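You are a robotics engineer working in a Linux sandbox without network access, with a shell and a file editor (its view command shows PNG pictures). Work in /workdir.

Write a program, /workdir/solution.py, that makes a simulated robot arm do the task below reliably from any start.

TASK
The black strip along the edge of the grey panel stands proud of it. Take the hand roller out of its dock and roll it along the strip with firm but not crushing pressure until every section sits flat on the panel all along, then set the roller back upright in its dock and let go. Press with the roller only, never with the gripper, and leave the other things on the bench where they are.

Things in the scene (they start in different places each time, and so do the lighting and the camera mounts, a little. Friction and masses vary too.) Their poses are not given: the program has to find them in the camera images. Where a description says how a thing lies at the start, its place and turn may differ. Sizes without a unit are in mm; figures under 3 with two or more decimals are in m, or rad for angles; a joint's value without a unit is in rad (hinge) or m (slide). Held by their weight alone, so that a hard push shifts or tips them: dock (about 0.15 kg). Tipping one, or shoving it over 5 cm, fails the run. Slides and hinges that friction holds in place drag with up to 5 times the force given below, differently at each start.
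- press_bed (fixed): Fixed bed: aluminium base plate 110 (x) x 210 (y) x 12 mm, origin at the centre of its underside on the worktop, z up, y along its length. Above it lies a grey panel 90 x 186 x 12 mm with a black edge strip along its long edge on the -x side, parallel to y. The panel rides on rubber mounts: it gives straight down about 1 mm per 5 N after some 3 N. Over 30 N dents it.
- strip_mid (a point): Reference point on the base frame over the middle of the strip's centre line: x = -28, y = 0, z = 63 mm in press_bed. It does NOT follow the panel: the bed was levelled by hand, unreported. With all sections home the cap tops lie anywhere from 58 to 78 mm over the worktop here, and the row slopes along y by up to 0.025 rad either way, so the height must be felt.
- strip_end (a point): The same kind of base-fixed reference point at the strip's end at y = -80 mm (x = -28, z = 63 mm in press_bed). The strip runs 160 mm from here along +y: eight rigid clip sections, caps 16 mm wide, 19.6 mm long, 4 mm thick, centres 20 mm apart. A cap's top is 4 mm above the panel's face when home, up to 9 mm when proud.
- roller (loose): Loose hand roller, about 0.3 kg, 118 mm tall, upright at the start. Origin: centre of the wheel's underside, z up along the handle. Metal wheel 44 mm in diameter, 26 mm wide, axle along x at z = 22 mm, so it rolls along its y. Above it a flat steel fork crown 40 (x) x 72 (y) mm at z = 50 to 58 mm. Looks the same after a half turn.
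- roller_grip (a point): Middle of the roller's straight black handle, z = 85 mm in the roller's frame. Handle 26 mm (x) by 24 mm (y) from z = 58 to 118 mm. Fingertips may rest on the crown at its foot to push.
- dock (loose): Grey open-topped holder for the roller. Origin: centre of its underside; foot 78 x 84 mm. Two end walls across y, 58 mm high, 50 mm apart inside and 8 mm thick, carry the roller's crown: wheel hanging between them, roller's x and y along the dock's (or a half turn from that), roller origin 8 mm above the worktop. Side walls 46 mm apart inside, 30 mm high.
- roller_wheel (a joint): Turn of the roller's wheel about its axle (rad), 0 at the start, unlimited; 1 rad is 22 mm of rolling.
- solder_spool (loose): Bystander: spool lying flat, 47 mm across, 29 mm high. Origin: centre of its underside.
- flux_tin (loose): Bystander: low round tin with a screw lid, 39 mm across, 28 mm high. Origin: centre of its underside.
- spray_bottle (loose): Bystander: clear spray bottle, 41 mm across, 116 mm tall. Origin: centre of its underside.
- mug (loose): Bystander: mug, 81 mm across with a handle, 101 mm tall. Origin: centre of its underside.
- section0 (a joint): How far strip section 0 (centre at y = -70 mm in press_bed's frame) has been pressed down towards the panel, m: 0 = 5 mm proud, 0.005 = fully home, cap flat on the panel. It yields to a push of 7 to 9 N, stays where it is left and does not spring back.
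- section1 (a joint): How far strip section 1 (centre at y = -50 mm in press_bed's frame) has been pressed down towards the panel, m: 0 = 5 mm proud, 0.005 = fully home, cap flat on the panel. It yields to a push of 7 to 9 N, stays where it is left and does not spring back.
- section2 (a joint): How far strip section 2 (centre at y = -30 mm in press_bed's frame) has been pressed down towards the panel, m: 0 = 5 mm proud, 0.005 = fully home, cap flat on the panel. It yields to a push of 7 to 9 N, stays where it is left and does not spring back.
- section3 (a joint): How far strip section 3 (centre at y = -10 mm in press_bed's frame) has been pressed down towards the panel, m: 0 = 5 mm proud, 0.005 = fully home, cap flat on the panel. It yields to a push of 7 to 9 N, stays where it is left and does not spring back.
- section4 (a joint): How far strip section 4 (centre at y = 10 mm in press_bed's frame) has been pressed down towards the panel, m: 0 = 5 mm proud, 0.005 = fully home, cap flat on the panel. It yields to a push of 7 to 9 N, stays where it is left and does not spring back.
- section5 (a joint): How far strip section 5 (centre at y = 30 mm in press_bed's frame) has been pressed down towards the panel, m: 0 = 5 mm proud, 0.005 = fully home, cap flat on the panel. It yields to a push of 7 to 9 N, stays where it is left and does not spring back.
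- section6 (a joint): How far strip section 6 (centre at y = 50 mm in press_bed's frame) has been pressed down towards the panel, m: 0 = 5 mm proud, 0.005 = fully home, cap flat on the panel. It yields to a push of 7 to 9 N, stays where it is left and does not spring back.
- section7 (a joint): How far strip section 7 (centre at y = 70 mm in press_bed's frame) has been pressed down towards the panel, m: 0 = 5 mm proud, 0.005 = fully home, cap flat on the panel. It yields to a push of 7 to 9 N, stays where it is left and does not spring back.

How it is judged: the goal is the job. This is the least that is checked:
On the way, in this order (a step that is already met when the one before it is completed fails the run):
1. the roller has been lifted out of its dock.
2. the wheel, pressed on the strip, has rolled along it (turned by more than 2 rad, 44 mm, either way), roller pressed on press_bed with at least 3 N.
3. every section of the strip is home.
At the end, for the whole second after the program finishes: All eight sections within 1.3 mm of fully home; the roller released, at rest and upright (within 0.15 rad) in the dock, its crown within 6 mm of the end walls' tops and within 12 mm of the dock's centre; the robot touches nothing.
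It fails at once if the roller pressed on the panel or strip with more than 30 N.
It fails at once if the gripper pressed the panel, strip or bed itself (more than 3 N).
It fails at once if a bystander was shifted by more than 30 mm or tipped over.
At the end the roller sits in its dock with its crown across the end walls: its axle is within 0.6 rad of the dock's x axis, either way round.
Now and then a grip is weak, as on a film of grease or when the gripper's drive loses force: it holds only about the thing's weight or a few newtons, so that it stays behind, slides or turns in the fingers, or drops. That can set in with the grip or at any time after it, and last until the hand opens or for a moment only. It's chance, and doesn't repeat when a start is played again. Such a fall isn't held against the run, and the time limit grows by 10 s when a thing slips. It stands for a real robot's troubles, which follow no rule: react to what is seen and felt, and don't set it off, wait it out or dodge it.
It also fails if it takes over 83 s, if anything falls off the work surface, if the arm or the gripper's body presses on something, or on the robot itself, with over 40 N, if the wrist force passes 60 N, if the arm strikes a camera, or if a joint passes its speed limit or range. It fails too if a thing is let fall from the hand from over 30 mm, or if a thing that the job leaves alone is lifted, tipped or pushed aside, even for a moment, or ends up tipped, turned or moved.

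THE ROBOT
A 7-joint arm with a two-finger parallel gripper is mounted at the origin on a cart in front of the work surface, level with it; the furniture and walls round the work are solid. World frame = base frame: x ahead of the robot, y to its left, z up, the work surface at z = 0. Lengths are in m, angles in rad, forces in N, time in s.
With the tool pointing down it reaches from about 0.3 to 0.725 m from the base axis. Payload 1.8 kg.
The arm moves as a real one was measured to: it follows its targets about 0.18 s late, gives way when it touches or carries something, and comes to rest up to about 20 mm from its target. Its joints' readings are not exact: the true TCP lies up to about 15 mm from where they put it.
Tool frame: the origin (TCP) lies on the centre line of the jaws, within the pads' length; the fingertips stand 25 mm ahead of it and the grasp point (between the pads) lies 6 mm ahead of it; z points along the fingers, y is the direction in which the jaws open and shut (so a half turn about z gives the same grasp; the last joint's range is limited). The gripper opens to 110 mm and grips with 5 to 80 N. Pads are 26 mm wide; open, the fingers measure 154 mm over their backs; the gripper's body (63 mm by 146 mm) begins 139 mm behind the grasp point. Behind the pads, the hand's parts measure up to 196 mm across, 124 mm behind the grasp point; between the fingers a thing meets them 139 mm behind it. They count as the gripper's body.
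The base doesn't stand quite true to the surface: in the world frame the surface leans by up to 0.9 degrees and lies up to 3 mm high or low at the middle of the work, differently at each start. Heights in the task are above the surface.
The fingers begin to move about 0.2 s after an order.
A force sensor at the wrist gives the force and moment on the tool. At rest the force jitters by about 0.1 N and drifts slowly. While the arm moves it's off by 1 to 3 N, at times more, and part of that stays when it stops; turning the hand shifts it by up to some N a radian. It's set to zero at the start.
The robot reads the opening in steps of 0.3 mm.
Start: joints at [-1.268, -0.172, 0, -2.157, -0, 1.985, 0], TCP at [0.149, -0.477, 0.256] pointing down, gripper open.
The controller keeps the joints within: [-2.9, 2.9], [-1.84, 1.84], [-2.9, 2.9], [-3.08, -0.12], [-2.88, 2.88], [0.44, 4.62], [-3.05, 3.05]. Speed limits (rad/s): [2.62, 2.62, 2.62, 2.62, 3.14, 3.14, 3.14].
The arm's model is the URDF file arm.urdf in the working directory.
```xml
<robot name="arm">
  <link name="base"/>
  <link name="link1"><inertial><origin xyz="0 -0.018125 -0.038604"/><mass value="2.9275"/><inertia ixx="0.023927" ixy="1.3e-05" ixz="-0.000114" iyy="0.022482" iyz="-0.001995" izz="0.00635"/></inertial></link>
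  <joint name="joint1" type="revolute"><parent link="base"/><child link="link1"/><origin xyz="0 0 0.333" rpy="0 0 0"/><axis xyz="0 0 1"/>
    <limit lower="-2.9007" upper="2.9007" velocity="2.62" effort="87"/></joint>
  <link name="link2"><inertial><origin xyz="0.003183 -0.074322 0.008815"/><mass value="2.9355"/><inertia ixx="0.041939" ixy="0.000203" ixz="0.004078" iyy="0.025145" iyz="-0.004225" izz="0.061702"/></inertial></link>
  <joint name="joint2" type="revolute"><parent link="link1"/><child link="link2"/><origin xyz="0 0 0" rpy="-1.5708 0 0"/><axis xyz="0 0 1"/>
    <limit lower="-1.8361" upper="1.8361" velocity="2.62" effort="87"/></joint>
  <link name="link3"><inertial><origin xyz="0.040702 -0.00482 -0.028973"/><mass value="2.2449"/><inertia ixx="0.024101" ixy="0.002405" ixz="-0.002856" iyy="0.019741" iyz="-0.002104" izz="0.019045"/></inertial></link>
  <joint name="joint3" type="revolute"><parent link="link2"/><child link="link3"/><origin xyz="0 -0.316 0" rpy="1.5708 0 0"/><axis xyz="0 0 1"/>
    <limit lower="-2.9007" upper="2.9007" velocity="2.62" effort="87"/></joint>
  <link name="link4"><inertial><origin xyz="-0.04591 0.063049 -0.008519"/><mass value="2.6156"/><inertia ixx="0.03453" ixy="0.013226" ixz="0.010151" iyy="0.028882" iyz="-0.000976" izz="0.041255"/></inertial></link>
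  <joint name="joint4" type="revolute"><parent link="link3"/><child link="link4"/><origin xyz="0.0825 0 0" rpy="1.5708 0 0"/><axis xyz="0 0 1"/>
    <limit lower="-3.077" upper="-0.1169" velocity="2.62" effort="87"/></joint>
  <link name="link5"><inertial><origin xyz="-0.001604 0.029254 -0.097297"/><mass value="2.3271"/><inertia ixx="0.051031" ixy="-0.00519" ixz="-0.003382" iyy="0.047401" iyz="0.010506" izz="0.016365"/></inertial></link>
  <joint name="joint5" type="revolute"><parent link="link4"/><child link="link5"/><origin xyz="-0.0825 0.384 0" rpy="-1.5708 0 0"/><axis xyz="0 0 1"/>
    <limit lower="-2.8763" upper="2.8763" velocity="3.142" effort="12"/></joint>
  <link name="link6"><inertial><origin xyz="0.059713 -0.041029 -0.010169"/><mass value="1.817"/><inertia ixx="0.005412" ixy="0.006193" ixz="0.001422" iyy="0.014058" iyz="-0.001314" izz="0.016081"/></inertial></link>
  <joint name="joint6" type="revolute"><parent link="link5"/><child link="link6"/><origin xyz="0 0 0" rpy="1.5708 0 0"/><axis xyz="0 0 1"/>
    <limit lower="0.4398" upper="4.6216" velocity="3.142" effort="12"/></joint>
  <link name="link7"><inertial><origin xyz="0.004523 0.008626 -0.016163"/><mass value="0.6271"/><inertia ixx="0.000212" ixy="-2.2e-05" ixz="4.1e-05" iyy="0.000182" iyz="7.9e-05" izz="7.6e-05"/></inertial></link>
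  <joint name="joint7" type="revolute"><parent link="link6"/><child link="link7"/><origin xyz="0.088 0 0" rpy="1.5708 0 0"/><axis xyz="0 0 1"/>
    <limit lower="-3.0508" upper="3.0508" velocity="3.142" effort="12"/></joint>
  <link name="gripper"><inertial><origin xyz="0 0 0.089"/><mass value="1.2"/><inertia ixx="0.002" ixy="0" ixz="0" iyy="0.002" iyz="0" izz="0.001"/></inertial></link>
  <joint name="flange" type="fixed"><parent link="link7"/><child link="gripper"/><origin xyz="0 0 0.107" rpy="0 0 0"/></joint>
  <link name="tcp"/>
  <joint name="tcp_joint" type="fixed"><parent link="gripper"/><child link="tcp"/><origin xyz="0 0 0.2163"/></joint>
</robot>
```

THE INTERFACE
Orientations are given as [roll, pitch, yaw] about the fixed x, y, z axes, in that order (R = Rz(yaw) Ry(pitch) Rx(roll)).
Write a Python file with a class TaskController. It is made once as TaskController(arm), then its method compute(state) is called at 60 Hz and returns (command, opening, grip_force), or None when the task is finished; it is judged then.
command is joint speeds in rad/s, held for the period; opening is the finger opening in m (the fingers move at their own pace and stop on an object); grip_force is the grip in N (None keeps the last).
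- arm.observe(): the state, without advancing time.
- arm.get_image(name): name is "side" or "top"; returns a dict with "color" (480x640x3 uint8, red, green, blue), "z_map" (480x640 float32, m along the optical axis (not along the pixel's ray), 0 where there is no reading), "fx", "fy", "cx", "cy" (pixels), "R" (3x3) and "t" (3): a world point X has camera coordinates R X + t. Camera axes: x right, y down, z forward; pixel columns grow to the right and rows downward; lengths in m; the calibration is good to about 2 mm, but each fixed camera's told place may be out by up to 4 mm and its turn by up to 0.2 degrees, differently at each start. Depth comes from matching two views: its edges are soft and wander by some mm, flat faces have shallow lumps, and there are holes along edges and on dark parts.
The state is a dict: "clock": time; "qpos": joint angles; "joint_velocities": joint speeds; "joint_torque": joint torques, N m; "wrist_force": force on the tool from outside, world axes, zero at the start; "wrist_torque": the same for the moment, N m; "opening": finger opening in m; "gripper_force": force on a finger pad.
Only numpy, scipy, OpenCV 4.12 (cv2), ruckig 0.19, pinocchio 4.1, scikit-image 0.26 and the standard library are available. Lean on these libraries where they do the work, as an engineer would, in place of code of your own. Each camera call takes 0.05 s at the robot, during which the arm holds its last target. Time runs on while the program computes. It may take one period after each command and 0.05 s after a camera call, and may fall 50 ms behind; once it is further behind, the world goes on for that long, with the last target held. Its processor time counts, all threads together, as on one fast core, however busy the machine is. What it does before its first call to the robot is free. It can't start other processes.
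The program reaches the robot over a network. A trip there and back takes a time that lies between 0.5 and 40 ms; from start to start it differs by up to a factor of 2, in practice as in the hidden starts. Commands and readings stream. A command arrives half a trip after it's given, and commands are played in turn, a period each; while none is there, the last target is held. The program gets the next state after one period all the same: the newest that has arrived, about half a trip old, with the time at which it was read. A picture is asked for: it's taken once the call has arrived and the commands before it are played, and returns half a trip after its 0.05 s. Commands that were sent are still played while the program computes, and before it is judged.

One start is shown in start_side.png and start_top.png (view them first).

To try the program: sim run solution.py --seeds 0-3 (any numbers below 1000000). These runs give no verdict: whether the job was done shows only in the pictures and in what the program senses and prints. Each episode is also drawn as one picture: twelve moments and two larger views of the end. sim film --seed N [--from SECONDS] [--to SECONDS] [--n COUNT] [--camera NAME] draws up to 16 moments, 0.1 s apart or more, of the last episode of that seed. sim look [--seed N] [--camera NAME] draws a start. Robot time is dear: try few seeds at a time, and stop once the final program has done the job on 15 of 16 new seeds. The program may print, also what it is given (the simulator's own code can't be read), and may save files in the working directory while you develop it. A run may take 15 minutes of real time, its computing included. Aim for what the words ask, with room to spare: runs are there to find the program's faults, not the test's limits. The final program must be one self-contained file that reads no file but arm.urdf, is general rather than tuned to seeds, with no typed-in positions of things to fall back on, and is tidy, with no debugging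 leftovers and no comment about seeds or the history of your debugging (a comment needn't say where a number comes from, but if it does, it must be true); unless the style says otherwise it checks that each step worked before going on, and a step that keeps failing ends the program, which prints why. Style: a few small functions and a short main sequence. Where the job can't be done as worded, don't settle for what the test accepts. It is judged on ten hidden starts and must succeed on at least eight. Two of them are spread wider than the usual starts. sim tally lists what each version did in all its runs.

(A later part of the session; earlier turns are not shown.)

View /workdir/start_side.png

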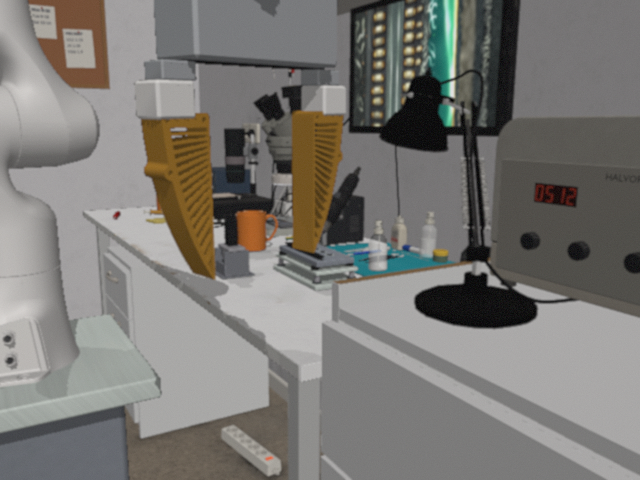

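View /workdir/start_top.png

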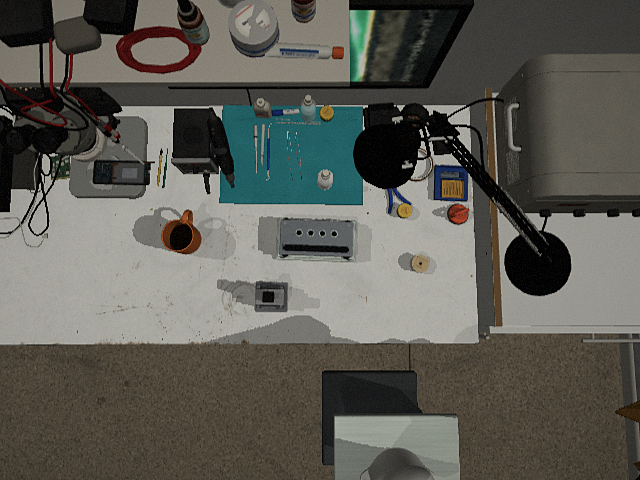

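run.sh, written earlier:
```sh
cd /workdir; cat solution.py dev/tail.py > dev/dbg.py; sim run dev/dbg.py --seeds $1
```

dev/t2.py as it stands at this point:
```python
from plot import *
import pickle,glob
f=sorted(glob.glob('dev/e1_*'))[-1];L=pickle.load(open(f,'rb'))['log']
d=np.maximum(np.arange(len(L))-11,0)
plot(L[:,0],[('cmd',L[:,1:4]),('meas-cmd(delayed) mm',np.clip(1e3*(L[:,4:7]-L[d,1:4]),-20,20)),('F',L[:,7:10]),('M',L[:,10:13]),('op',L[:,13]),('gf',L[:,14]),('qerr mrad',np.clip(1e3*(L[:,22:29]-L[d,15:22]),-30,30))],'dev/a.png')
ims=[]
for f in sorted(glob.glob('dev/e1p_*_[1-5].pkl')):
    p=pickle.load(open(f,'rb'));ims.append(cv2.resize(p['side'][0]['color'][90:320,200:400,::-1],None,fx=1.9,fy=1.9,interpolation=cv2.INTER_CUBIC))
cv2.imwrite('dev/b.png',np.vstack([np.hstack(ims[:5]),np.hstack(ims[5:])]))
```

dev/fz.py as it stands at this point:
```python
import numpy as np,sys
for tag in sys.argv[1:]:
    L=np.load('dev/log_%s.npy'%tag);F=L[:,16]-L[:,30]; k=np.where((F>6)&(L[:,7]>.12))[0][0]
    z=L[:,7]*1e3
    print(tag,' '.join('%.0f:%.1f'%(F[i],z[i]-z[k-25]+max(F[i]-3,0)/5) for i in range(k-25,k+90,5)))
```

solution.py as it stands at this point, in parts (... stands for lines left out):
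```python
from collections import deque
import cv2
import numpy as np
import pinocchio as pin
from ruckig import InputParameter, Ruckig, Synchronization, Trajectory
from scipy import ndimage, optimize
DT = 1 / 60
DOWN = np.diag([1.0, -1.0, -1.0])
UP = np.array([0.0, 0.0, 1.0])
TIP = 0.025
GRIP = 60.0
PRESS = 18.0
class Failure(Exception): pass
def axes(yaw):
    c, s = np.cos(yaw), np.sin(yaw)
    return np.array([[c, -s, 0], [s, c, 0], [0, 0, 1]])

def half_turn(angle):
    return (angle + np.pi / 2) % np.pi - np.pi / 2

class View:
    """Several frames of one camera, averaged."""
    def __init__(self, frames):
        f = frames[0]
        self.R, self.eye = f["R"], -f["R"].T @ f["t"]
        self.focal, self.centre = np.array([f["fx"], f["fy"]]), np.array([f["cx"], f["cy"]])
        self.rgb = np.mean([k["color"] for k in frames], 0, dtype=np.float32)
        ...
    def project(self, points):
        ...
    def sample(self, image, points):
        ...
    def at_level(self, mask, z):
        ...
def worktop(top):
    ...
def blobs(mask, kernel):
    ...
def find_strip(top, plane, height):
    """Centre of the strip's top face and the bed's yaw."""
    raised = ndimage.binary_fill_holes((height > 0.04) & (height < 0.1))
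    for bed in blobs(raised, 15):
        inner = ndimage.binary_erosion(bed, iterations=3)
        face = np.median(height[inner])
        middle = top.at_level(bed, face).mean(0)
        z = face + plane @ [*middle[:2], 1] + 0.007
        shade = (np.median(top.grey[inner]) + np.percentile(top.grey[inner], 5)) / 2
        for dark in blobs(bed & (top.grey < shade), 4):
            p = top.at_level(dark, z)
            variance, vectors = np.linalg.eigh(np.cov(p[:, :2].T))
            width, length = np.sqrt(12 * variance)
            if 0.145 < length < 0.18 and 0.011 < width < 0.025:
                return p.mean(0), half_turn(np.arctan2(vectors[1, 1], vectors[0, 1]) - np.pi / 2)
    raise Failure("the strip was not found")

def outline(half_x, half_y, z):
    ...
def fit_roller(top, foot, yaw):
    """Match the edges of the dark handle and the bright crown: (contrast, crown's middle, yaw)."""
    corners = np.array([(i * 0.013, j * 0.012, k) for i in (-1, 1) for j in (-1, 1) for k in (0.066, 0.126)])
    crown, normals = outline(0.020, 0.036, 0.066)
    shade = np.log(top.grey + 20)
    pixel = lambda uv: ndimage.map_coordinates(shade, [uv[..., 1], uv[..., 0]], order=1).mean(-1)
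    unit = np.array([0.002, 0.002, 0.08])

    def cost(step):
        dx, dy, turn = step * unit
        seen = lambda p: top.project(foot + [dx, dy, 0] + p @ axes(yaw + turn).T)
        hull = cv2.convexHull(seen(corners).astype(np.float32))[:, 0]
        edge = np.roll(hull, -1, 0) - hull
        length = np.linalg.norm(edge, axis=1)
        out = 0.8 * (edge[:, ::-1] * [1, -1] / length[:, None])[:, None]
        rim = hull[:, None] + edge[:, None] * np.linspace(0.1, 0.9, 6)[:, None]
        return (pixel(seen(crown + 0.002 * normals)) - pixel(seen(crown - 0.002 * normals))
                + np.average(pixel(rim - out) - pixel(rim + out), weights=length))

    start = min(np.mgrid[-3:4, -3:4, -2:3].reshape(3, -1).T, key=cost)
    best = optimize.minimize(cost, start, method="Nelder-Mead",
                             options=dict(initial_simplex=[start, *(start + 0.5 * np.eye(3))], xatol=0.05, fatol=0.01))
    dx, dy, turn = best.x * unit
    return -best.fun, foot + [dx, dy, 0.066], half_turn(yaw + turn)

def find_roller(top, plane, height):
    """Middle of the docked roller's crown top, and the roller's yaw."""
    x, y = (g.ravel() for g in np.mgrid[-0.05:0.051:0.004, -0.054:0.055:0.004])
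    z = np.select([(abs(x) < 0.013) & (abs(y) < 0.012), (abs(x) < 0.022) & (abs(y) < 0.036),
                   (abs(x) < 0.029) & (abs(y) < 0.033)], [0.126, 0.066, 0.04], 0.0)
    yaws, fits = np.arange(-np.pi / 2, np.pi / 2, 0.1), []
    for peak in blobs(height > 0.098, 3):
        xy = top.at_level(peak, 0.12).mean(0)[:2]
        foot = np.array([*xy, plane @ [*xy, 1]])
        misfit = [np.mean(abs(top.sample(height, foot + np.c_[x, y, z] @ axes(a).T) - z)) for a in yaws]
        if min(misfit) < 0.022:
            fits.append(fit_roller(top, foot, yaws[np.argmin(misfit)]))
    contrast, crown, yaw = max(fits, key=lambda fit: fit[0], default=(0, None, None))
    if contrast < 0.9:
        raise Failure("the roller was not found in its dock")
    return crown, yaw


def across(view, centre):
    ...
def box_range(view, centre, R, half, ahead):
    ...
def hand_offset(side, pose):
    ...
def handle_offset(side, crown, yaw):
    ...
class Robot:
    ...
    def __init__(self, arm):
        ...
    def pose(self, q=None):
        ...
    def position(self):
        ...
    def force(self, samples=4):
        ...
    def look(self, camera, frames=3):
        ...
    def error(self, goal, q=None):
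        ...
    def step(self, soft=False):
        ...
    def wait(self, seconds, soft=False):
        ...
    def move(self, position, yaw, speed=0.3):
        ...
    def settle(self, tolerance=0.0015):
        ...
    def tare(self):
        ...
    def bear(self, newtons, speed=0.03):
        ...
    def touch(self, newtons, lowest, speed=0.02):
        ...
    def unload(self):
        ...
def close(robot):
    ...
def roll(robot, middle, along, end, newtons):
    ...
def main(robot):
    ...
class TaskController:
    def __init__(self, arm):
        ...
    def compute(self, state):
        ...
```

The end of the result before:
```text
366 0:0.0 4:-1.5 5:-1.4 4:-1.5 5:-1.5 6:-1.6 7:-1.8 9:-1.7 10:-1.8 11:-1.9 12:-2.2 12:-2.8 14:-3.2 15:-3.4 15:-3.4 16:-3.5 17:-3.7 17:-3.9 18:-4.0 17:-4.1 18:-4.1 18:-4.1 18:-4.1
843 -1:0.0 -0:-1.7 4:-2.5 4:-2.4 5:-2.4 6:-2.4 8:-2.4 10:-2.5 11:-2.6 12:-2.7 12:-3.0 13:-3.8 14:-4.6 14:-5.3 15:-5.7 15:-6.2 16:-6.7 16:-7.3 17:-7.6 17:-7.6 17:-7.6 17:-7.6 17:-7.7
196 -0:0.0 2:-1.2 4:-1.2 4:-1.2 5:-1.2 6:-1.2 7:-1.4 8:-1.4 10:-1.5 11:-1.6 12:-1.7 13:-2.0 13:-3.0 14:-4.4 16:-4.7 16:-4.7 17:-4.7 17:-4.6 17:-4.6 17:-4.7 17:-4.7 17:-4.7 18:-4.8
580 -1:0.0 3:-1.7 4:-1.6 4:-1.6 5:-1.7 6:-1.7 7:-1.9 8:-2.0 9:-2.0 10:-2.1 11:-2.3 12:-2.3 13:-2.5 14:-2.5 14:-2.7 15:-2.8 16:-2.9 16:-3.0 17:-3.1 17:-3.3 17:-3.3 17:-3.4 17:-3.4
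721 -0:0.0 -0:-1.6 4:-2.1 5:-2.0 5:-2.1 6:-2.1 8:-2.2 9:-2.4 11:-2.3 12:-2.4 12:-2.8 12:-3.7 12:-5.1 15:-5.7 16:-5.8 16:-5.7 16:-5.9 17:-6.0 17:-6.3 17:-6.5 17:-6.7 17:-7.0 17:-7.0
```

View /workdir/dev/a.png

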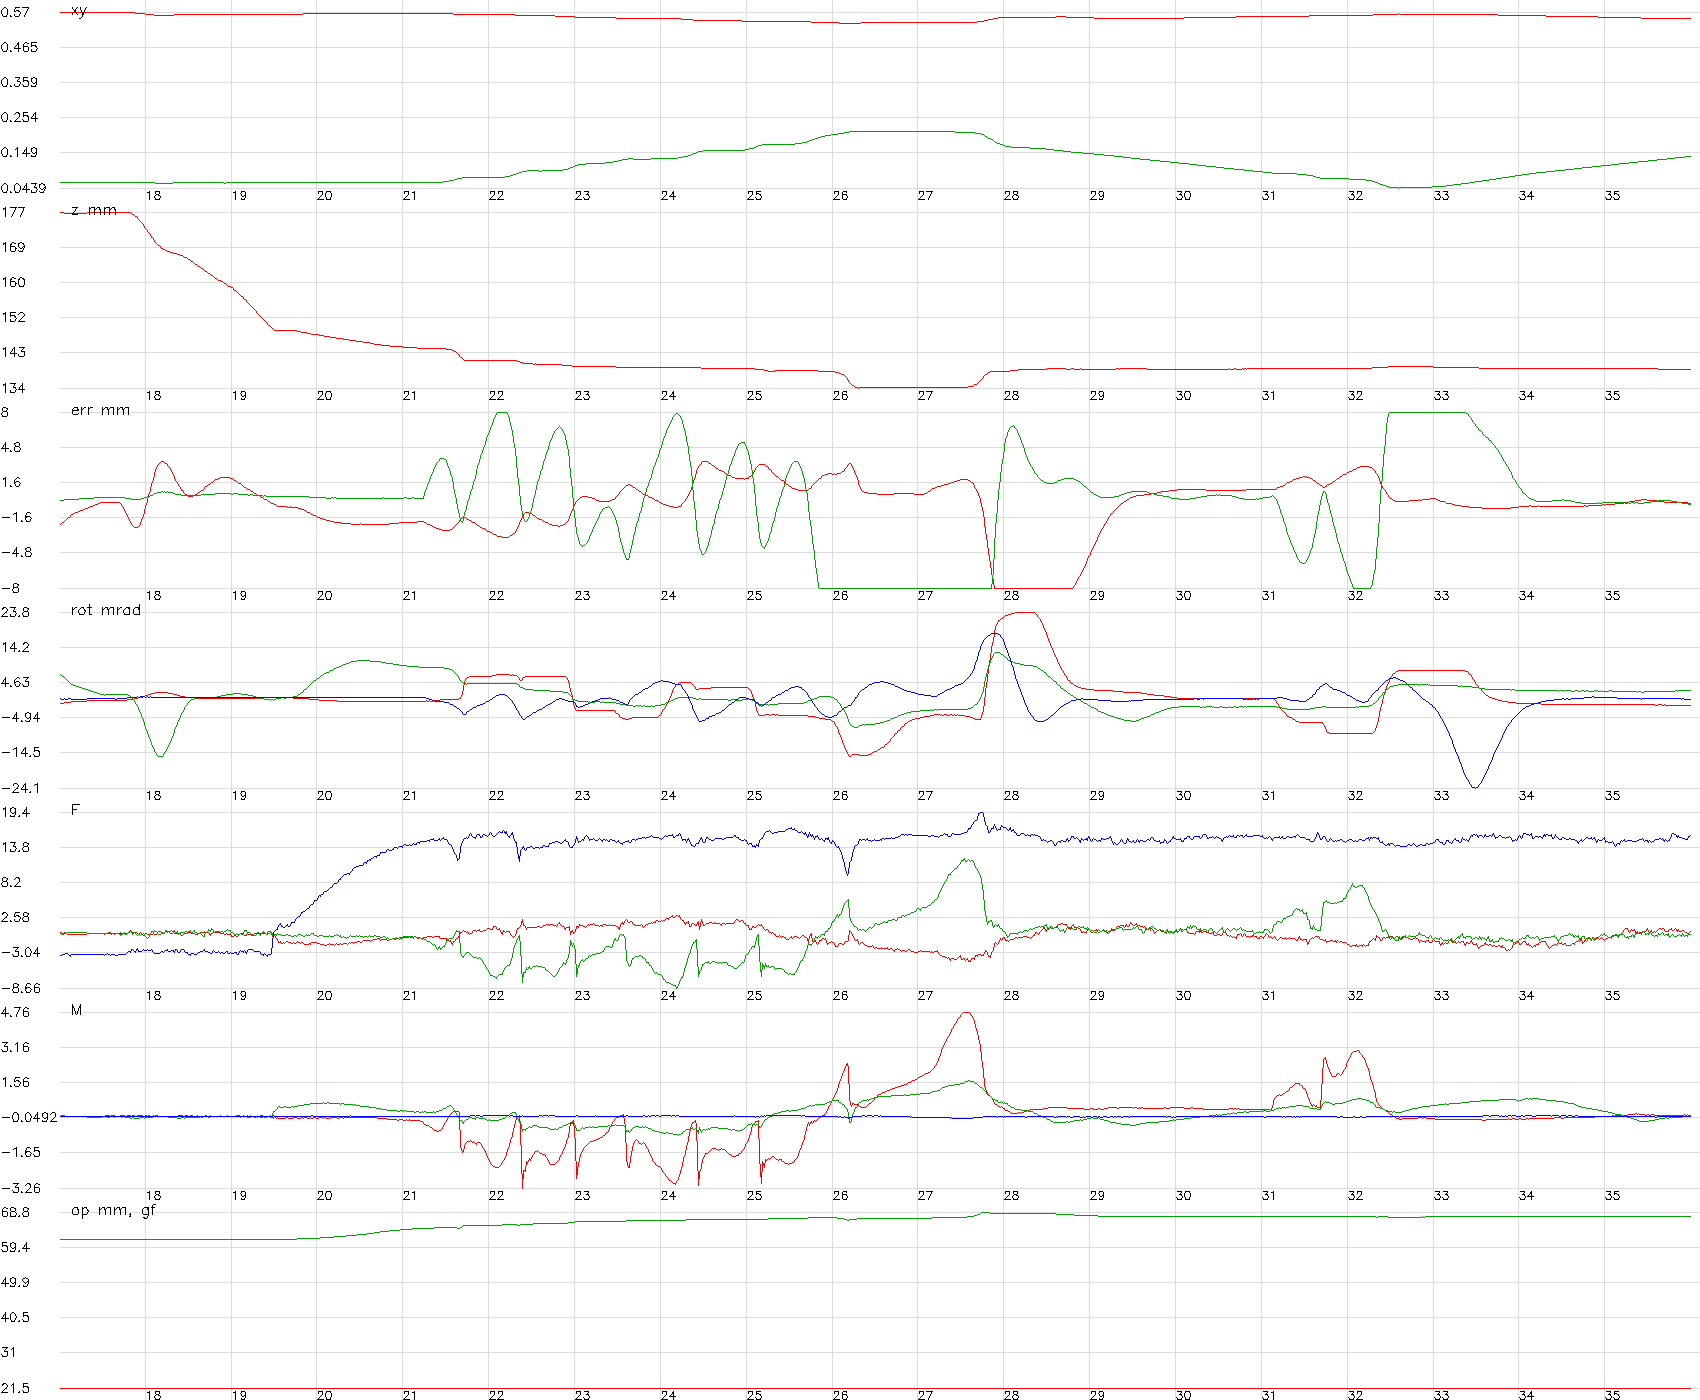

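```bash
cd /workdir; cat > solution.py <<'E'
"""Take the hand roller from its dock, roll the edge strip home and put the roller back.

The top camera finds the strip and the roller. The side camera shows where the fingers really
are and whether the roller has slid in them. Heights, and the strip's flatness, are felt.
"""
from collections import deque

import cv2
import numpy as np
import pinocchio as pin
from ruckig import InputParameter, Ruckig, Synchronization, Trajectory
from scipy import ndimage, optimize

DT = 1 / 60
UP = np.array([0.0, 0.0, 1.0])
HAND_DOWN = np.diag([1.0, -1.0, -1.0])
TIP = 0.025                     # fingertips below the TCP
CROWN = 0.058                   # crown's top above the wheel's underside
DOCKED = 0.066                  # crown's top above the worktop, in the dock
CARRY = 0.120                   # lift from the docked height for carrying
RUN = 0.066                     # the wheel turns round this far from the strip's middle
WEIGHT = 3.0                    # of the roller, N
GRIP = 60.0                     # N
PASSES = (18, 18, 20, 22, 24)   # force on the strip in each pass, N
PANEL_STIFFNESS = 5000.0        # N/m


class Failure(Exception):
    """A step that could not be done."""


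class Dropped(Exception):
    """The roller has left the hand."""


def axes(yaw):
    return pin.rpy.rpyToMatrix(0.0, 0.0, yaw)


def half_turn(angle):
    return (angle + np.pi / 2) % np.pi - np.pi / 2


# ---------------------------------------------------------------- seeing

class View:
    """Several frames of one camera, averaged."""

    def __init__(self, frames):
        f = frames[0]
        self.R, self.eye = f["R"], -f["R"].T @ f["t"]
        self.focal, self.centre = np.array([f["fx"], f["fy"]]), np.array([f["cx"], f["cy"]])
        self.rgb = np.mean([k["color"] for k in frames], 0, dtype=np.float32)
        self.grey = cv2.cvtColor(self.rgb, cv2.COLOR_RGB2GRAY)
        depths = np.array([k["z_map"] for k in frames])
        count = (depths > 0).sum(0)
        self.depth = np.where(count > 0, depths.sum(0) / np.maximum(count, 1), np.nan)
        v, u = np.indices(self.depth.shape)
        self.rays = np.dstack([(u - f["cx"]) / f["fx"], (v - f["cy"]) / f["fy"], np.ones(u.shape)]) @ self.R
        self.points = self.eye + self.rays * self.depth[..., None]

    def project(self, points):
        p = (points - self.eye) @ self.R.T
        return p[..., :2] / p[..., 2:] * self.focal + self.centre

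    def at_level(self, mask, z):
        """Where the rays of the masked pixels cross the height z."""
        rays = self.rays[mask]
        return self.eye + rays * ((z - self.eye[2]) / rays[:, 2:])

    def facing(self, point):
        """Level directions towards a point and to its left, and each pixel's offset from it, left and up."""
        ahead = (point - self.eye) * [1, 1, 0]
        distance = np.linalg.norm(ahead)
        ahead /= distance
        left = np.cross(UP, ahead)
        hit = self.eye - point + self.rays * (distance / (self.rays @ ahead))[..., None]
        return ahead, left, hit @ left, hit[..., 2]


def sample(image, uv):
    return ndimage.map_coordinates(image, [uv[..., 1], uv[..., 0]], order=1, mode="nearest")


def blobs(mask, kernel):
    labels, n = ndimage.label(ndimage.binary_opening(mask, np.ones((kernel, kernel))))
    sizes = np.bincount(labels.ravel())
    return [labels == i for i in range(1, n + 1) if sizes[i] >= 30]


def worktop(top):
    """The worktop's plane z = a x + b y + c, and each pixel's height over it (0 out of reach)."""
    p = top.points
    near = (np.hypot(p[..., 0], p[..., 1]) < 0.85) & (p[..., 0] > 0.25)
    flat = p[near & (abs(p[..., 2]) < 0.02)][::7]
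    A, keep = np.c_[flat[:, :2], np.ones(len(flat))], slice(None)
    for band in (0.01, 0.006, 0.004, 0.004):
        plane = np.linalg.lstsq(A[keep], flat[keep, 2], rcond=None)[0]
        keep = abs(A @ plane - flat[:, 2]) < band
    height = np.where(near, p[..., 2] - p[..., :2] @ plane[:2] - plane[2], 0)
    nearest = ndimage.distance_transform_edt(np.isnan(top.depth), return_distances=False, return_indices=True)
    return plane, height[tuple(nearest)]


def find_strip(top):
    """Middle of the strip's top, and the bed's yaw: a dark bar of the right size on a raised face."""
    plane, height = worktop(top)
    for bed in blobs(ndimage.binary_fill_holes((height > 0.035) & (height < 0.1)), 15):
        inner = ndimage.binary_erosion(bed, iterations=3)
        face = np.median(height[inner])
        z = face + plane @ [*top.at_level(bed, face).mean(0)[:2], 1] + 0.007
        for dark in blobs(bed & (top.grey < np.percentile(top.grey[inner], [5, 50]).mean()), 4):
            p = top.at_level(dark, z)
            variance, vectors = np.linalg.eigh(np.cov(p[:, :2].T))
            width, length = np.sqrt(12 * abs(variance))
            if 0.145 < length < 0.18 and 0.011 < width < 0.025:
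                return p.mean(0), half_turn(np.arctan2(vectors[1, 1], vectors[0, 1]) - np.pi / 2)
    raise Failure("the strip was not found")


def fit_roller(top, foot, yaw):
    """Match the outlines of the dark handle and the bright crown: (contrast, crown's middle, yaw)."""
    handle = np.array([(x, y, DOCKED + z) for x in (-0.013, 0.013) for y in (-0.012, 0.012) for z in (0, 0.06)])
    square = np.array([p for k in (-1, 1) for t in np.linspace(-0.8, 0.8, 9) for p in ((k, t, 1), (t, k, 1))])
    crown, normals = square * [0.020, 0.036, DOCKED], np.trunc(square) * [1, 1, 0]
    shade, unit = np.log(top.grey + 20), np.array([0.002, 0.002, 0.08])

    def cost(step):
        dx, dy, turn = step * unit
        outer, inner, corners = (top.project(foot + [dx, dy, 0] + p @ axes(yaw + turn).T)
                                 for p in (crown + 0.002 * normals, crown - 0.002 * normals, handle))
        hull = cv2.convexHull(corners.astype(np.float32))[:, 0]
        edge = np.roll(hull, -1, 0) - hull
        length = np.linalg.norm(edge, axis=1)
        out = 0.8 * (edge[:, ::-1] * [1, -1] / length[:, None])[:, None]
        rim = hull[:, None] + edge[:, None] * np.linspace(0.1, 0.9, 6)[:, None]
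        return (np.mean(sample(shade, outer) - sample(shade, inner))
                + np.average((sample(shade, rim - out) - sample(shade, rim + out)).mean(1), weights=length))

    start = min(np.mgrid[-3:4, -3:4, -2:3].reshape(3, -1).T, key=cost)
    best = optimize.minimize(cost, start, method="Nelder-Mead",
                             options=dict(initial_simplex=[start, *(start + 0.5 * np.eye(3))], xatol=0.05, fatol=0.01))
    dx, dy, turn = best.x * unit
    return -best.fun, foot + [dx, dy, DOCKED], half_turn(yaw + turn)


def find_roller(top):
    """Middle of the docked roller's crown top, and the roller's yaw."""
    plane, height = worktop(top)
    x, y = (g.ravel() for g in np.mgrid[-0.05:0.051:0.004, -0.054:0.055:0.004])
    z = np.select([(abs(x) < 0.013) & (abs(y) < 0.012), (abs(x) < 0.022) & (abs(y) < 0.036),
                   (abs(x) < 0.029) & (abs(y) < 0.033)], [DOCKED + 0.06, DOCKED, 0.04], 0.0)
    yaws, fits = np.arange(-np.pi / 2, np.pi / 2, 0.1), []
    for peak in blobs(height > 0.098, 3):
        xy = top.at_level(peak, 0.12).mean(0)[:2]
        foot = np.array([*xy, plane @ [*xy, 1]])
        misfit = [np.mean(abs(sample(height, top.project(foot + np.c_[x, y, z] @ axes(a).T)) - z)) for a in yaws]
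        if min(misfit) < 0.022:
            fits.append(fit_roller(top, foot, yaws[np.argmin(misfit)]))
    contrast, crown, yaw = max(fits, key=lambda fit: fit[0], default=(0, None, None))
    if contrast < 0.8:
        raise Failure("the roller is not standing in its dock")
    return crown, yaw


def box_range(view, centre, R, half, ahead):
    """How much farther along `ahead` a box is seen than expected; None if it is not seen."""
    shift = 0.0
    for _ in range(3):
        middle = centre + shift * ahead
        u, v = view.project(middle).astype(int)
        window = np.s_[max(v - 40, 0):v + 40, max(u - 60, 0):u + 60]
        eye, rays = (view.eye - middle) @ R, view.rays[window] @ R
        enter = ((-np.sign(rays) * half - eye) / rays).max(-1)
        leave = ((np.sign(rays) * half - eye) / rays).min(-1)
        inner = ndimage.binary_erosion(enter < leave, iterations=3)
        error = ((view.depth[window] - enter) * (view.rays[window] @ ahead))[inner]
        error = error[abs(error) < 0.03]
        if len(error) < 12:
            return None
        shift += np.median(error)
    return shift


def find_fingers(side, pose):
    """Pixels of a band across the ochre fingers, and their middle's level shift across the view."""
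    centre = pose.act(np.array([0, 0, -0.035]))
    ahead, left, sideways, upward = side.facing(centre)
    hue, saturation, _ = cv2.split(cv2.cvtColor(side.rgb, cv2.COLOR_RGB2HSV))
    near = ndimage.binary_dilation(abs((side.points - centre) @ ahead) < 0.07, iterations=2)
    fingers = near & (abs(sideways) < 0.07) & (abs(upward) < 0.025) & (abs(hue - 41) < 12) & (saturation > 0.4)
    if fingers.sum() < 80:
        raise Failure("the side camera does not show the fingers")
    return fingers, left * np.percentile(sideways[fingers], [5, 15, 85, 95]).mean()


def hand_offset(side, pose):
    """Level offset of the hand as the side camera sees it from where the joints put it."""
    shift = find_fingers(side, pose)[1]
    body = pose.act(np.array([0, 0, -0.168])) + shift
    ahead = side.facing(body)[0]
    farther = box_range(side, body, pose.rotation, [0.0245, 0.073, 0.028], ahead)
    if farther is None:
        raise Failure("the side camera does not show the gripper's body")
    return shift + farther * ahead


def camera_offset(side, crown, yaw):
    """Level offset of the docked handle as the side camera sees it from where the top camera does."""
    centre = crown + 0.037 * UP
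    ahead, left, sideways, upward = side.facing(centre)
    near = ndimage.binary_dilation(abs((side.points - centre) @ ahead) < 0.035)
    handle = near & (abs(sideways) < 0.035) & (abs(upward) < 0.014)
    if handle.sum() < 50:
        return np.zeros(3)
    shift = left * sideways[handle & (side.grey < np.percentile(side.grey[handle], 30) + 15)].mean()
    return shift + ahead * (box_range(side, centre + shift, axes(yaw), [0.013, 0.012, 0.023], ahead) or 0.0)


def bare_handle(side, pose):
    """Length of black handle that shows under the fingertips: how far the roller has slid."""
    fingers, shift = find_fingers(side, pose)
    tips = pose.act(np.array([0, 0, TIP])) + shift
    left = side.facing(tips)[1]
    grid = tips + np.arange(-0.03, 0.012, 0.001)[:, None, None] * UP + np.linspace(-0.008, 0.008, 9)[:, None] * left
    dark = sample(side.grey, side.project(grid)) < 0.5 * np.median(side.grey[fingers])
    return 0.001 * np.sum(dark.mean(1) > 0.85)


# ---------------------------------------------------------------- moving

class Robot:
    """Cartesian servo with the hand pointing down. Motions are generators of one command a period."""

    def __init__(self, arm):
        self.model = pin.buildModelFromUrdf("arm.urdf")
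        self.data, self.tcp = self.model.createData(), self.model.getFrameId("tcp")
        self.arm, self.state = arm, arm.observe()
        self.q = self.state["qpos"].copy()
        self.goal = np.r_[self.position(), pin.rpy.matrixToRpy(self.pose().rotation)[2]]  # x, y, z, yaw
        self.past = deque([self.goal.copy()], maxlen=12)  # the arm follows this many periods late
        self.forces = deque([np.zeros(3)], maxlen=18)
        self.zero, self.integral, self.trim = np.zeros(3), np.zeros(6), np.zeros(6)
        self.opening, self.grip, self.carrying = 0.05, GRIP, False

    def pose(self, q=None):
        pin.framesForwardKinematics(self.model, self.data, self.state["qpos"] if q is None else q)
        return self.data.oMf[self.tcp].copy()

    def position(self):
        return self.pose().translation

    def error(self, goal, q=None):
        pose = self.pose(q)
        return np.r_[goal[:3] - pose.translation, pin.log3(axes(goal[3]) @ HAND_DOWN @ pose.rotation.T)]

    def push(self, samples=4):
        """Upward force on the hand, or on the roller when that is carried."""
        return np.mean(list(self.forces)[-samples:], 0)[2] - self.zero[2] + self.carrying * WEIGHT

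    def look(self, camera, frames=3):
        return View([self.arm.get_image(camera) for _ in range(frames)])

    def step(self, *soft):
        """One period. Feedback overcomes the joints' friction, but not along the `soft` directions."""
        if self.carrying and self.state["opening"] < 0.012:
            raise Dropped
        self.past.append(self.goal.copy())
        self.forces.append(self.state["wrist_force"])
        error = self.error(self.past[0])
        for direction in soft:
            error[:3] -= direction * (direction @ error[:3])
        rate, limit = np.repeat([0.014, 0.07], 3), np.repeat([0.04, 0.15], 3)
        self.integral = np.clip(self.integral + DT * np.clip(3.5 * error, -rate, rate), -limit, limit)
        self.trim += 0.5 * (self.integral + 0.35 * error - self.trim)
        J = pin.computeFrameJacobian(self.model, self.data, self.q, self.tcp, pin.LOCAL_WORLD_ALIGNED)
        J[:, 2] = 0  # the third joint is spare
        speed = np.linalg.lstsq(J, self.error(self.goal, self.q) + self.trim, rcond=1e-3)[0] / DT
        speed /= max(1, abs(speed).max() / 1.8)
        self.q += speed * DT
        yield speed, self.opening, self.grip

    def wait(self, seconds):
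        for _ in range(round(seconds / DT)):
            yield from self.step()

    def move(self, position, yaw, speed=0.3):
        """Straight line."""
        plan, path = InputParameter(4), Trajectory(4)
        plan.current_position, plan.target_position = self.goal, [*position, yaw]
        plan.max_velocity = [speed] * 3 + [1.2]
        plan.max_acceleration, plan.max_jerk = [0.7] * 3 + [3], [5] * 3 + [20]
        plan.synchronization = Synchronization.Phase
        Ruckig(4).calculate(plan, path)
        for t in np.arange(DT, path.duration + DT, DT):
            self.goal = np.array(path.at_time(min(t, path.duration))[0])
            yield from self.step()

    def settle(self, tolerance=0.002):
        """Wait until the hand is over its goal."""
        yield from self.wait(0.4)
        for _ in range(90):
            if np.linalg.norm(self.error(self.goal)[:2]) < tolerance:
                return
            yield from self.step()

    def tare(self):
        self.zero = np.mean(self.forces, 0) + self.carrying * WEIGHT * UP

    def touch(self, expected, speed):
        """Lower the hand, slowing towards the expected height, until it meets something; returns that height."""
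        while (z := self.position()[2]) > expected - 0.02 and self.goal[2] > z - 0.05:
            pace = np.clip(2 * (z - expected - 0.005), 0.012, speed)
            if self.push() > 2.2 + 40 * pace:
                return z
            self.goal[2] -= pace * DT
            yield from self.step(UP)
        raise Failure("nothing was felt under the hand")

    def bear(self, newtons, seconds, *soft):
        """Press down with a given force."""
        for _ in range(round(seconds / DT)):
            self.goal[2] += DT * np.clip(0.004 * (self.push() - newtons), -0.03, 0.06)
            yield from self.step(UP, *soft)

    def rise(self, height, speed):
        """Go straight up from where the hand is, after bearing on something."""
        lag = self.goal[:3] - self.position()
        self.goal[:3] -= lag
        self.trim[:3] += lag
        self.integral = self.trim.copy()
        self.past = deque([self.goal.copy()], maxlen=self.past.maxlen)
        yield from self.move(self.goal[:3] + height * UP, self.goal[3], speed)


# ---------------------------------------------------------------- the job

def gripping(robot):
    return abs(robot.state["opening"] - 0.023) < 0.004 and robot.state["gripper_force"] > GRIP / 2


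def close(robot):
    """Close slowly on the handle, with the fingertips resting on the crown."""
    robot.grip = GRIP
    while robot.opening > 0.018:
        robot.opening -= 0.03 * DT
        yield from robot.bear(2.0 + robot.carrying * WEIGHT, DT)
    robot.opening = 0.0
    yield from robot.bear(2.0 + robot.carrying * WEIGHT, 0.5)


def regrip(robot):
    """With the roller standing on something, slide the fingers down to the crown and take a new grip."""
    print("the grip is weak or has slipped: gripping again")
    yield from robot.bear(5.0, 0.4)
    robot.grip, still = 5.0, 0
    for _ in range(40):
        z = robot.position()[2]
        yield from robot.bear(16.0, 0.1)
        still = still + 1 if robot.push() > 13 and z - robot.position()[2] < 0.0004 else 0
        if still == 2:
            break
    yield from robot.bear(6.0, 0.4)
    robot.opening = 0.032
    yield from robot.bear(6.0, 0.6)
    yield from close(robot)


def lift(robot):
    """Raise the roller a little, and make sure by weight and by sight that it came along."""
    for _ in range(3):
        if gripping(robot):
            support = robot.position()[2]
            yield from robot.rise(0.025, 0.08)
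            yield from robot.wait(0.4)
            missing, slid = robot.push(12), bare_handle(robot.look("side", 1), robot.pose())
            print('lift', round(missing, 2), slid)
            if gripping(robot) and missing < 0.6 * WEIGHT and slid < 0.005:
                return
            yield from robot.touch(support, 0.03)
        yield from regrip(robot)
    raise Failure("the roller keeps slipping from the grip")


def hover(robot, point, yaw):
    """Bring the empty hand over a point; returns the side view and the hand's offset in it."""
    yield from robot.move([*point[:2], max(robot.goal[2], point[2] + 0.135)], yaw, 0.45)
    yield from robot.move(point + 0.135 * UP, yaw)
    yield from robot.wait(0.6)
    side = robot.look("side")
    return side, hand_offset(side, robot.pose())


def pick(robot, seat, yaw):
    """Grip the docked roller and lift it out; returns the TCP's place when it was gripped."""
    yield from robot.move(seat + 0.085 * UP, yaw)
    yield from robot.settle()
    robot.tare()
    z = yield from robot.touch(seat[2] + 0.005, 0.05)
    print('crown', z - seat[2], robot.error(robot.goal)[:2])
    if z > seat[2] + 0.022:
        raise Failure("the fingers met something above the crown")
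    yield from close(robot)
    seat, robot.carrying = robot.position(), True
    yield from lift(robot)
    robot.tare()
    return seat


def carry(robot, point, yaw, level):
    yield from robot.move([*robot.goal[:2], level], robot.goal[3], 0.2)
    yield from robot.move([*point[:2], level], yaw)


def roll(robot, middle, along, newtons):
    """One pass towards +`along`; returns the line fitted to the heights felt and the worst bump on it."""
    felt, deadline = [], robot.state["clock"] + 12
    while (s := (robot.position() - middle) @ along) < RUN:
        if robot.state["clock"] > deadline:
            return -np.inf, np.inf
        if not gripping(robot):
            yield from regrip(robot)
            yield from robot.bear(newtons, 1.0, along)
            deadline += 4
        robot.goal[:3] += along * DT * np.clip(1.2 * (RUN - s), 0.014, 0.032)
        yield from robot.bear(newtons, DT, along)
        felt.append((s, robot.position()[2] + robot.push() / PANEL_STIFFNESS))
    s, z = np.array(felt).T
    line = np.polyfit(s, z, 1)
    return line, abs(ndimage.median_filter(z - np.polyval(line, s), 9)).max()


def press_strip(robot, middle, yaw, level):
    """Roll to and fro until the strip is straight and has sunk home; returns whether it has."""
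    along = axes(yaw)[:, 1]
    along *= np.sign((middle - robot.position()) @ along)
    yield from carry(robot, middle - RUN * along, yaw, level)
    proud = yield from robot.touch(middle[2], 0.06)
    print('strip', proud - middle[2], robot.error(robot.goal)[:2])
    if proud > middle[2] + 0.008:
        yield from regrip(robot)
        proud = middle[2]
    yield from robot.bear(PASSES[0], 1.2)
    flat = False
    for n, newtons in enumerate(PASSES):
        line, bump = yield from roll(robot, middle, along * (-1) ** n, newtons)
        sunk = proud - np.polyval(line, -RUN * (-1) ** n)
        print(f"pass {n + 1} at {newtons} N: sunk {1000 * sunk:.1f} mm, worst bump {1000 * bump:.1f} mm")
        if flat := n > 0 and bump < 0.0005 and sunk > 0.0035:
            break
    yield from robot.bear(4.0, 0.8)
    yield from lift(robot)
    return flat


def put_back(robot, seat, yaw):
    """Lower the roller into its dock until the crown rests on the walls, and let go."""
    for shift in (0.0, 0.006, -0.006):
        yield from carry(robot, seat + shift * axes(yaw)[:, 0], yaw, seat[2] + CARRY)
        yield from robot.move(robot.goal[:3] - 0.035 * UP, yaw, 0.1)
        yield from robot.settle()
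        robot.tare()
        slid = bare_handle(robot.look("side", 1), robot.pose())
        z = yield from robot.touch(seat[2] + slid, 0.04)
        print('dock', slid, z - seat[2], robot.error(robot.goal)[:2])
        if z < seat[2] + slid + 0.006:
            yield from robot.bear(5.0, 0.4)
            robot.carrying, robot.opening = False, 0.05
            yield from robot.bear(1.0, 0.5)
            return
        yield from robot.rise(0.01, 0.08)
    raise Failure("the roller does not go into its dock")


def main(robot):
    home, top = robot.goal.copy(), robot.look("top", 4)
    strip, strip_yaw = find_strip(top)
    crown, yaw = find_roller(top)
    _, hand_at_strip = yield from hover(robot, strip, strip_yaw)
    flat = False
    for _ in range(2):
        side, hand = yield from hover(robot, crown, yaw)
        cameras = camera_offset(side, crown, yaw)
        print('cams', cameras, 'hand', hand, hand_at_strip)
        try:
            seat = yield from pick(robot, crown + cameras - hand + TIP * UP, yaw)
            middle = strip + cameras - hand_at_strip + (seat[2] - crown[2] + CROWN) * UP
            flat = yield from press_strip(robot, middle, strip_yaw, seat[2] + CARRY)
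            yield from put_back(robot, seat, yaw)
            dropped = False
        except Dropped:
            print("the roller has dropped")
            robot.carrying, robot.opening, dropped = False, 0.05, True
        yield from robot.rise(home[2] - robot.position()[2], 0.2)
        yield from robot.move(home[:3], yaw, 0.45)
        yield from robot.wait(0.3)
        c0, y0 = crown, yaw
        crown, yaw = find_roller(robot.look("top"))
        print('end', crown - c0, yaw - y0)
        if flat or not dropped:
            break
    if not flat:
        raise Failure("the strip is not flat")
    print("done: the strip is flat and the roller is in its dock")


class TaskController:
    def __init__(self, arm):
        self.robot = Robot(arm)
        self.job = main(self.robot)

    def compute(self, state):
        self.robot.state = state
        try:
            return next(self.job, None)
        except Failure as reason:
            print("stopped:", reason)
            return None
E
sed -i 's/L\[:,16\]-L\[:,30\]/L[:,16]-L[:,30]+3/g' dev/prof.py dev/fz.py
cat > dev/t5.py <<'E'
import sys;sys.path.insert(0,'.')
from solution import *
import pickle,glob
for f in sorted(glob.glob('dev/cap_*')):
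    top=View(pickle.load(open(f,'rb'))['top']);print(find_strip(top),find_roller(top))
class A:
    def observe(s): return dict(qpos=np.zeros(7))
r=Robot(A())
for f in sorted(glob.glob('dev/e1p_*_[1-5].pkl')):
    p=pickle.load(open(f,'rb'));print(hand_offset(View(p['side']),r.pose(p['q'])).round(4))
E
python dev/t5.py && bash dev/run.sh 1,2,5,8
```

```text
(array([0.41865559, 0.2229439 , 0.07691832]), np.float64(-0.027194815415735096)) (array([0.59444136, 0.3292476 , 0.06887012]), np.float64(0.18874369959426107))
(array([0.54907726, 0.12928119, 0.06411478]), np.float64(0.17533359066028176)) (array([0.5602323 , 0.37791006, 0.06961968]), np.float64(-0.386782601952147))
(array([0.51392521, 0.25757096, 0.07958122]), np.float64(0.13416768197365503)) (array([0.46300304, 0.47734569, 0.06724668]), np.float64(-0.0734603100024609))
(array([0.4620395 , 0.13475946, 0.0700531 ]), np.float64(-0.13593808972024202)) (array([0.60556622, 0.37389295, 0.06212681]), np.float64(-0.28575888115557313))
(array([0.48193993, 0.13954898, 0.066678  ]), np.float64(-0.2609568215109177)) (array([0.52257403, 0.38016925, 0.06623286]), np.float64(-0.26100060724167884))
(array([0.5343491 , 0.13458953, 0.05782214]), np.float64(-0.506445151193271)) (array([ 0.43900855, -0.03912614,  0.0601691 ]), np.float64(-0.3715122448976047))
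(array([0.52500014, 0.2255424 , 0.07535922]), np.float64(0.28152247216463144)) (array([ 0.47878054, -0.03387159,  0.0720209 ]), np.float64(-0.12391174717638354))
(array([0.48842915, 0.22316542, 0.07395645]), np.float64(-0.3270433167392337)) (array([0.54267832, 0.41005077, 0.07149525]), np.float64(0.2537835395006267))
[-0.0075  0.0025  0.    ]
[-0.0085  0.0027  0.    ]
[-0.008  0.002  0.   ]
[-0.0054  0.001   0.    ]
[-0.0106  0.003   0.    ]
[-0.0095  0.0085  0.    ]
[-0.0099  0.0121  0.    ]
[-0.013   0.0051  0.    ]
[-0.014   0.0041  0.    ]
[-0.0092  0.0074  0.    ]
seed 1: ran (45.56 s, 1.12 s of it while the program computed)
  peaks (forces smoothed over 0.04 s; joint_speed as a share of its limit): {'wrist_N': 18.2, 'joint_speed': 0.61}
  printed:
    cams [ 0.0067 -0.0067  0.    ] hand [-0.003   0.0002  0.    ] [-0.0012  0.0027  0.    ]
    crown 0.004409190649988515 [ 0.0002 -0.0002]
    lift 0.73 0.0
    strip 0.002162498462629281 [ 0.0007 -0.0004]
    pass 1 at 18 N: sunk 2.6 mm, worst bump 1.2 mm
    pass 2 at 18 N: sunk 4.5 mm, worst bump 0.2 mm
    lift 0.12 0.0
    dock 0.0 7.51705917777512e-05 [-0.0006  0.0002]
    end [ 0.0008 -0.0021 -0.    ] 0.02067784049677246
    done: the strip is flat and the roller is in its dock
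    tag 196
seed 2: ran (45.38 s, 1.94 s of it while the program computed)
  peaks (forces smoothed over 0.04 s; joint_speed as a share of its limit): {'wrist_N': 19.1, 'joint_speed': 0.56}
  printed:
    cams [-0.0045  0.0037  0.    ] hand [-0.0095  0.0064  0.    ] [-0.006   0.0074  0.    ]
    crown 0.0017424257172673208 [-0.0003  0.0001]
    lift 0.66 0.0
    strip -0.0004735442173193771 [ 0.0001 -0.0009]
    pass 1 at 18 N: sunk 3.8 mm, worst bump 0.4 mm
    pass 2 at 18 N: sunk 4.1 mm, worst bump 0.2 mm
    lift -0.33 0.0
    dock 0.0 0.0002919756724532041 [-0.      0.0001]
    end [0.0001 0.0006 0.0001] 0.0027374198078571332
    done: the strip is flat and the roller is in its dock
    tag 580
seed 5: ran (44.8 s, 2.18 s of it while the program computed)
  peaks (forces smoothed over 0.04 s; joint_speed as a share of its limit): {'wrist_N': 18.8, 'joint_speed': 0.54}
  printed:
    cams [-0.0014 -0.0018  0.    ] hand [-0.0076  0.0024  0.    ] [-0.011   0.0029  0.    ]
    crown 0.004849285624982255 [-0.      0.0003]
    lift -0.23 0.0
    strip 0.0007203408372554176 [ 0.0001 -0.0005]
    pass 1 at 18 N: sunk 2.7 mm, worst bump 1.9 mm
    pass 2 at 18 N: sunk 5.2 mm, worst bump 0.2 mm
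    lift -0.15 0.0
    dock 0.0 0.00012740811743910951 [-0.0002  0.    ]
    end [0.0008 0.0007 0.    ] -0.02074522569628967
    done: the strip is flat and the roller is in its dock
    tag 646
seed 8: ran (43.7 s, 1.83 s of it while the program computed)
  peaks (forces smoothed over 0.04 s; joint_speed as a share of its limit): {'wrist_N': 19.17, 'joint_speed': 0.56}
  printed:
    cams [ 0.0037 -0.0041  0.    ] hand [-0.0011  0.0015  0.    ] [-0.0034  0.0004  0.    ]
    crown 0.0011586737400346714 [-0.0001  0.0005]
    lift 1.11 0.0
    strip 0.001317976567092899 [-0.0001 -0.0002]
    pass 1 at 18 N: sunk 2.4 mm, worst bump 1.3 mm
    pass 2 at 18 N: sunk 4.9 mm, worst bump 0.2 mm
    lift -0.19 0.0
    dock 0.0 0.0001308377645726222 [0.0001 0.0002]
    end [ 0.0012  0.0001 -0.0001] -0.0032797329105209716
    done: the strip is flat and the roller is in its dock
    tag 521
seed 1 drawn, picture: /workdir/pics/film_21_1.png
seed 2 drawn, picture: /workdir/pics/film_21_2.png
seed 5 drawn, picture: /workdir/pics/film_21_5.png
seed 8 drawn, picture: /workdir/pics/film_21_8.png
4 run
```

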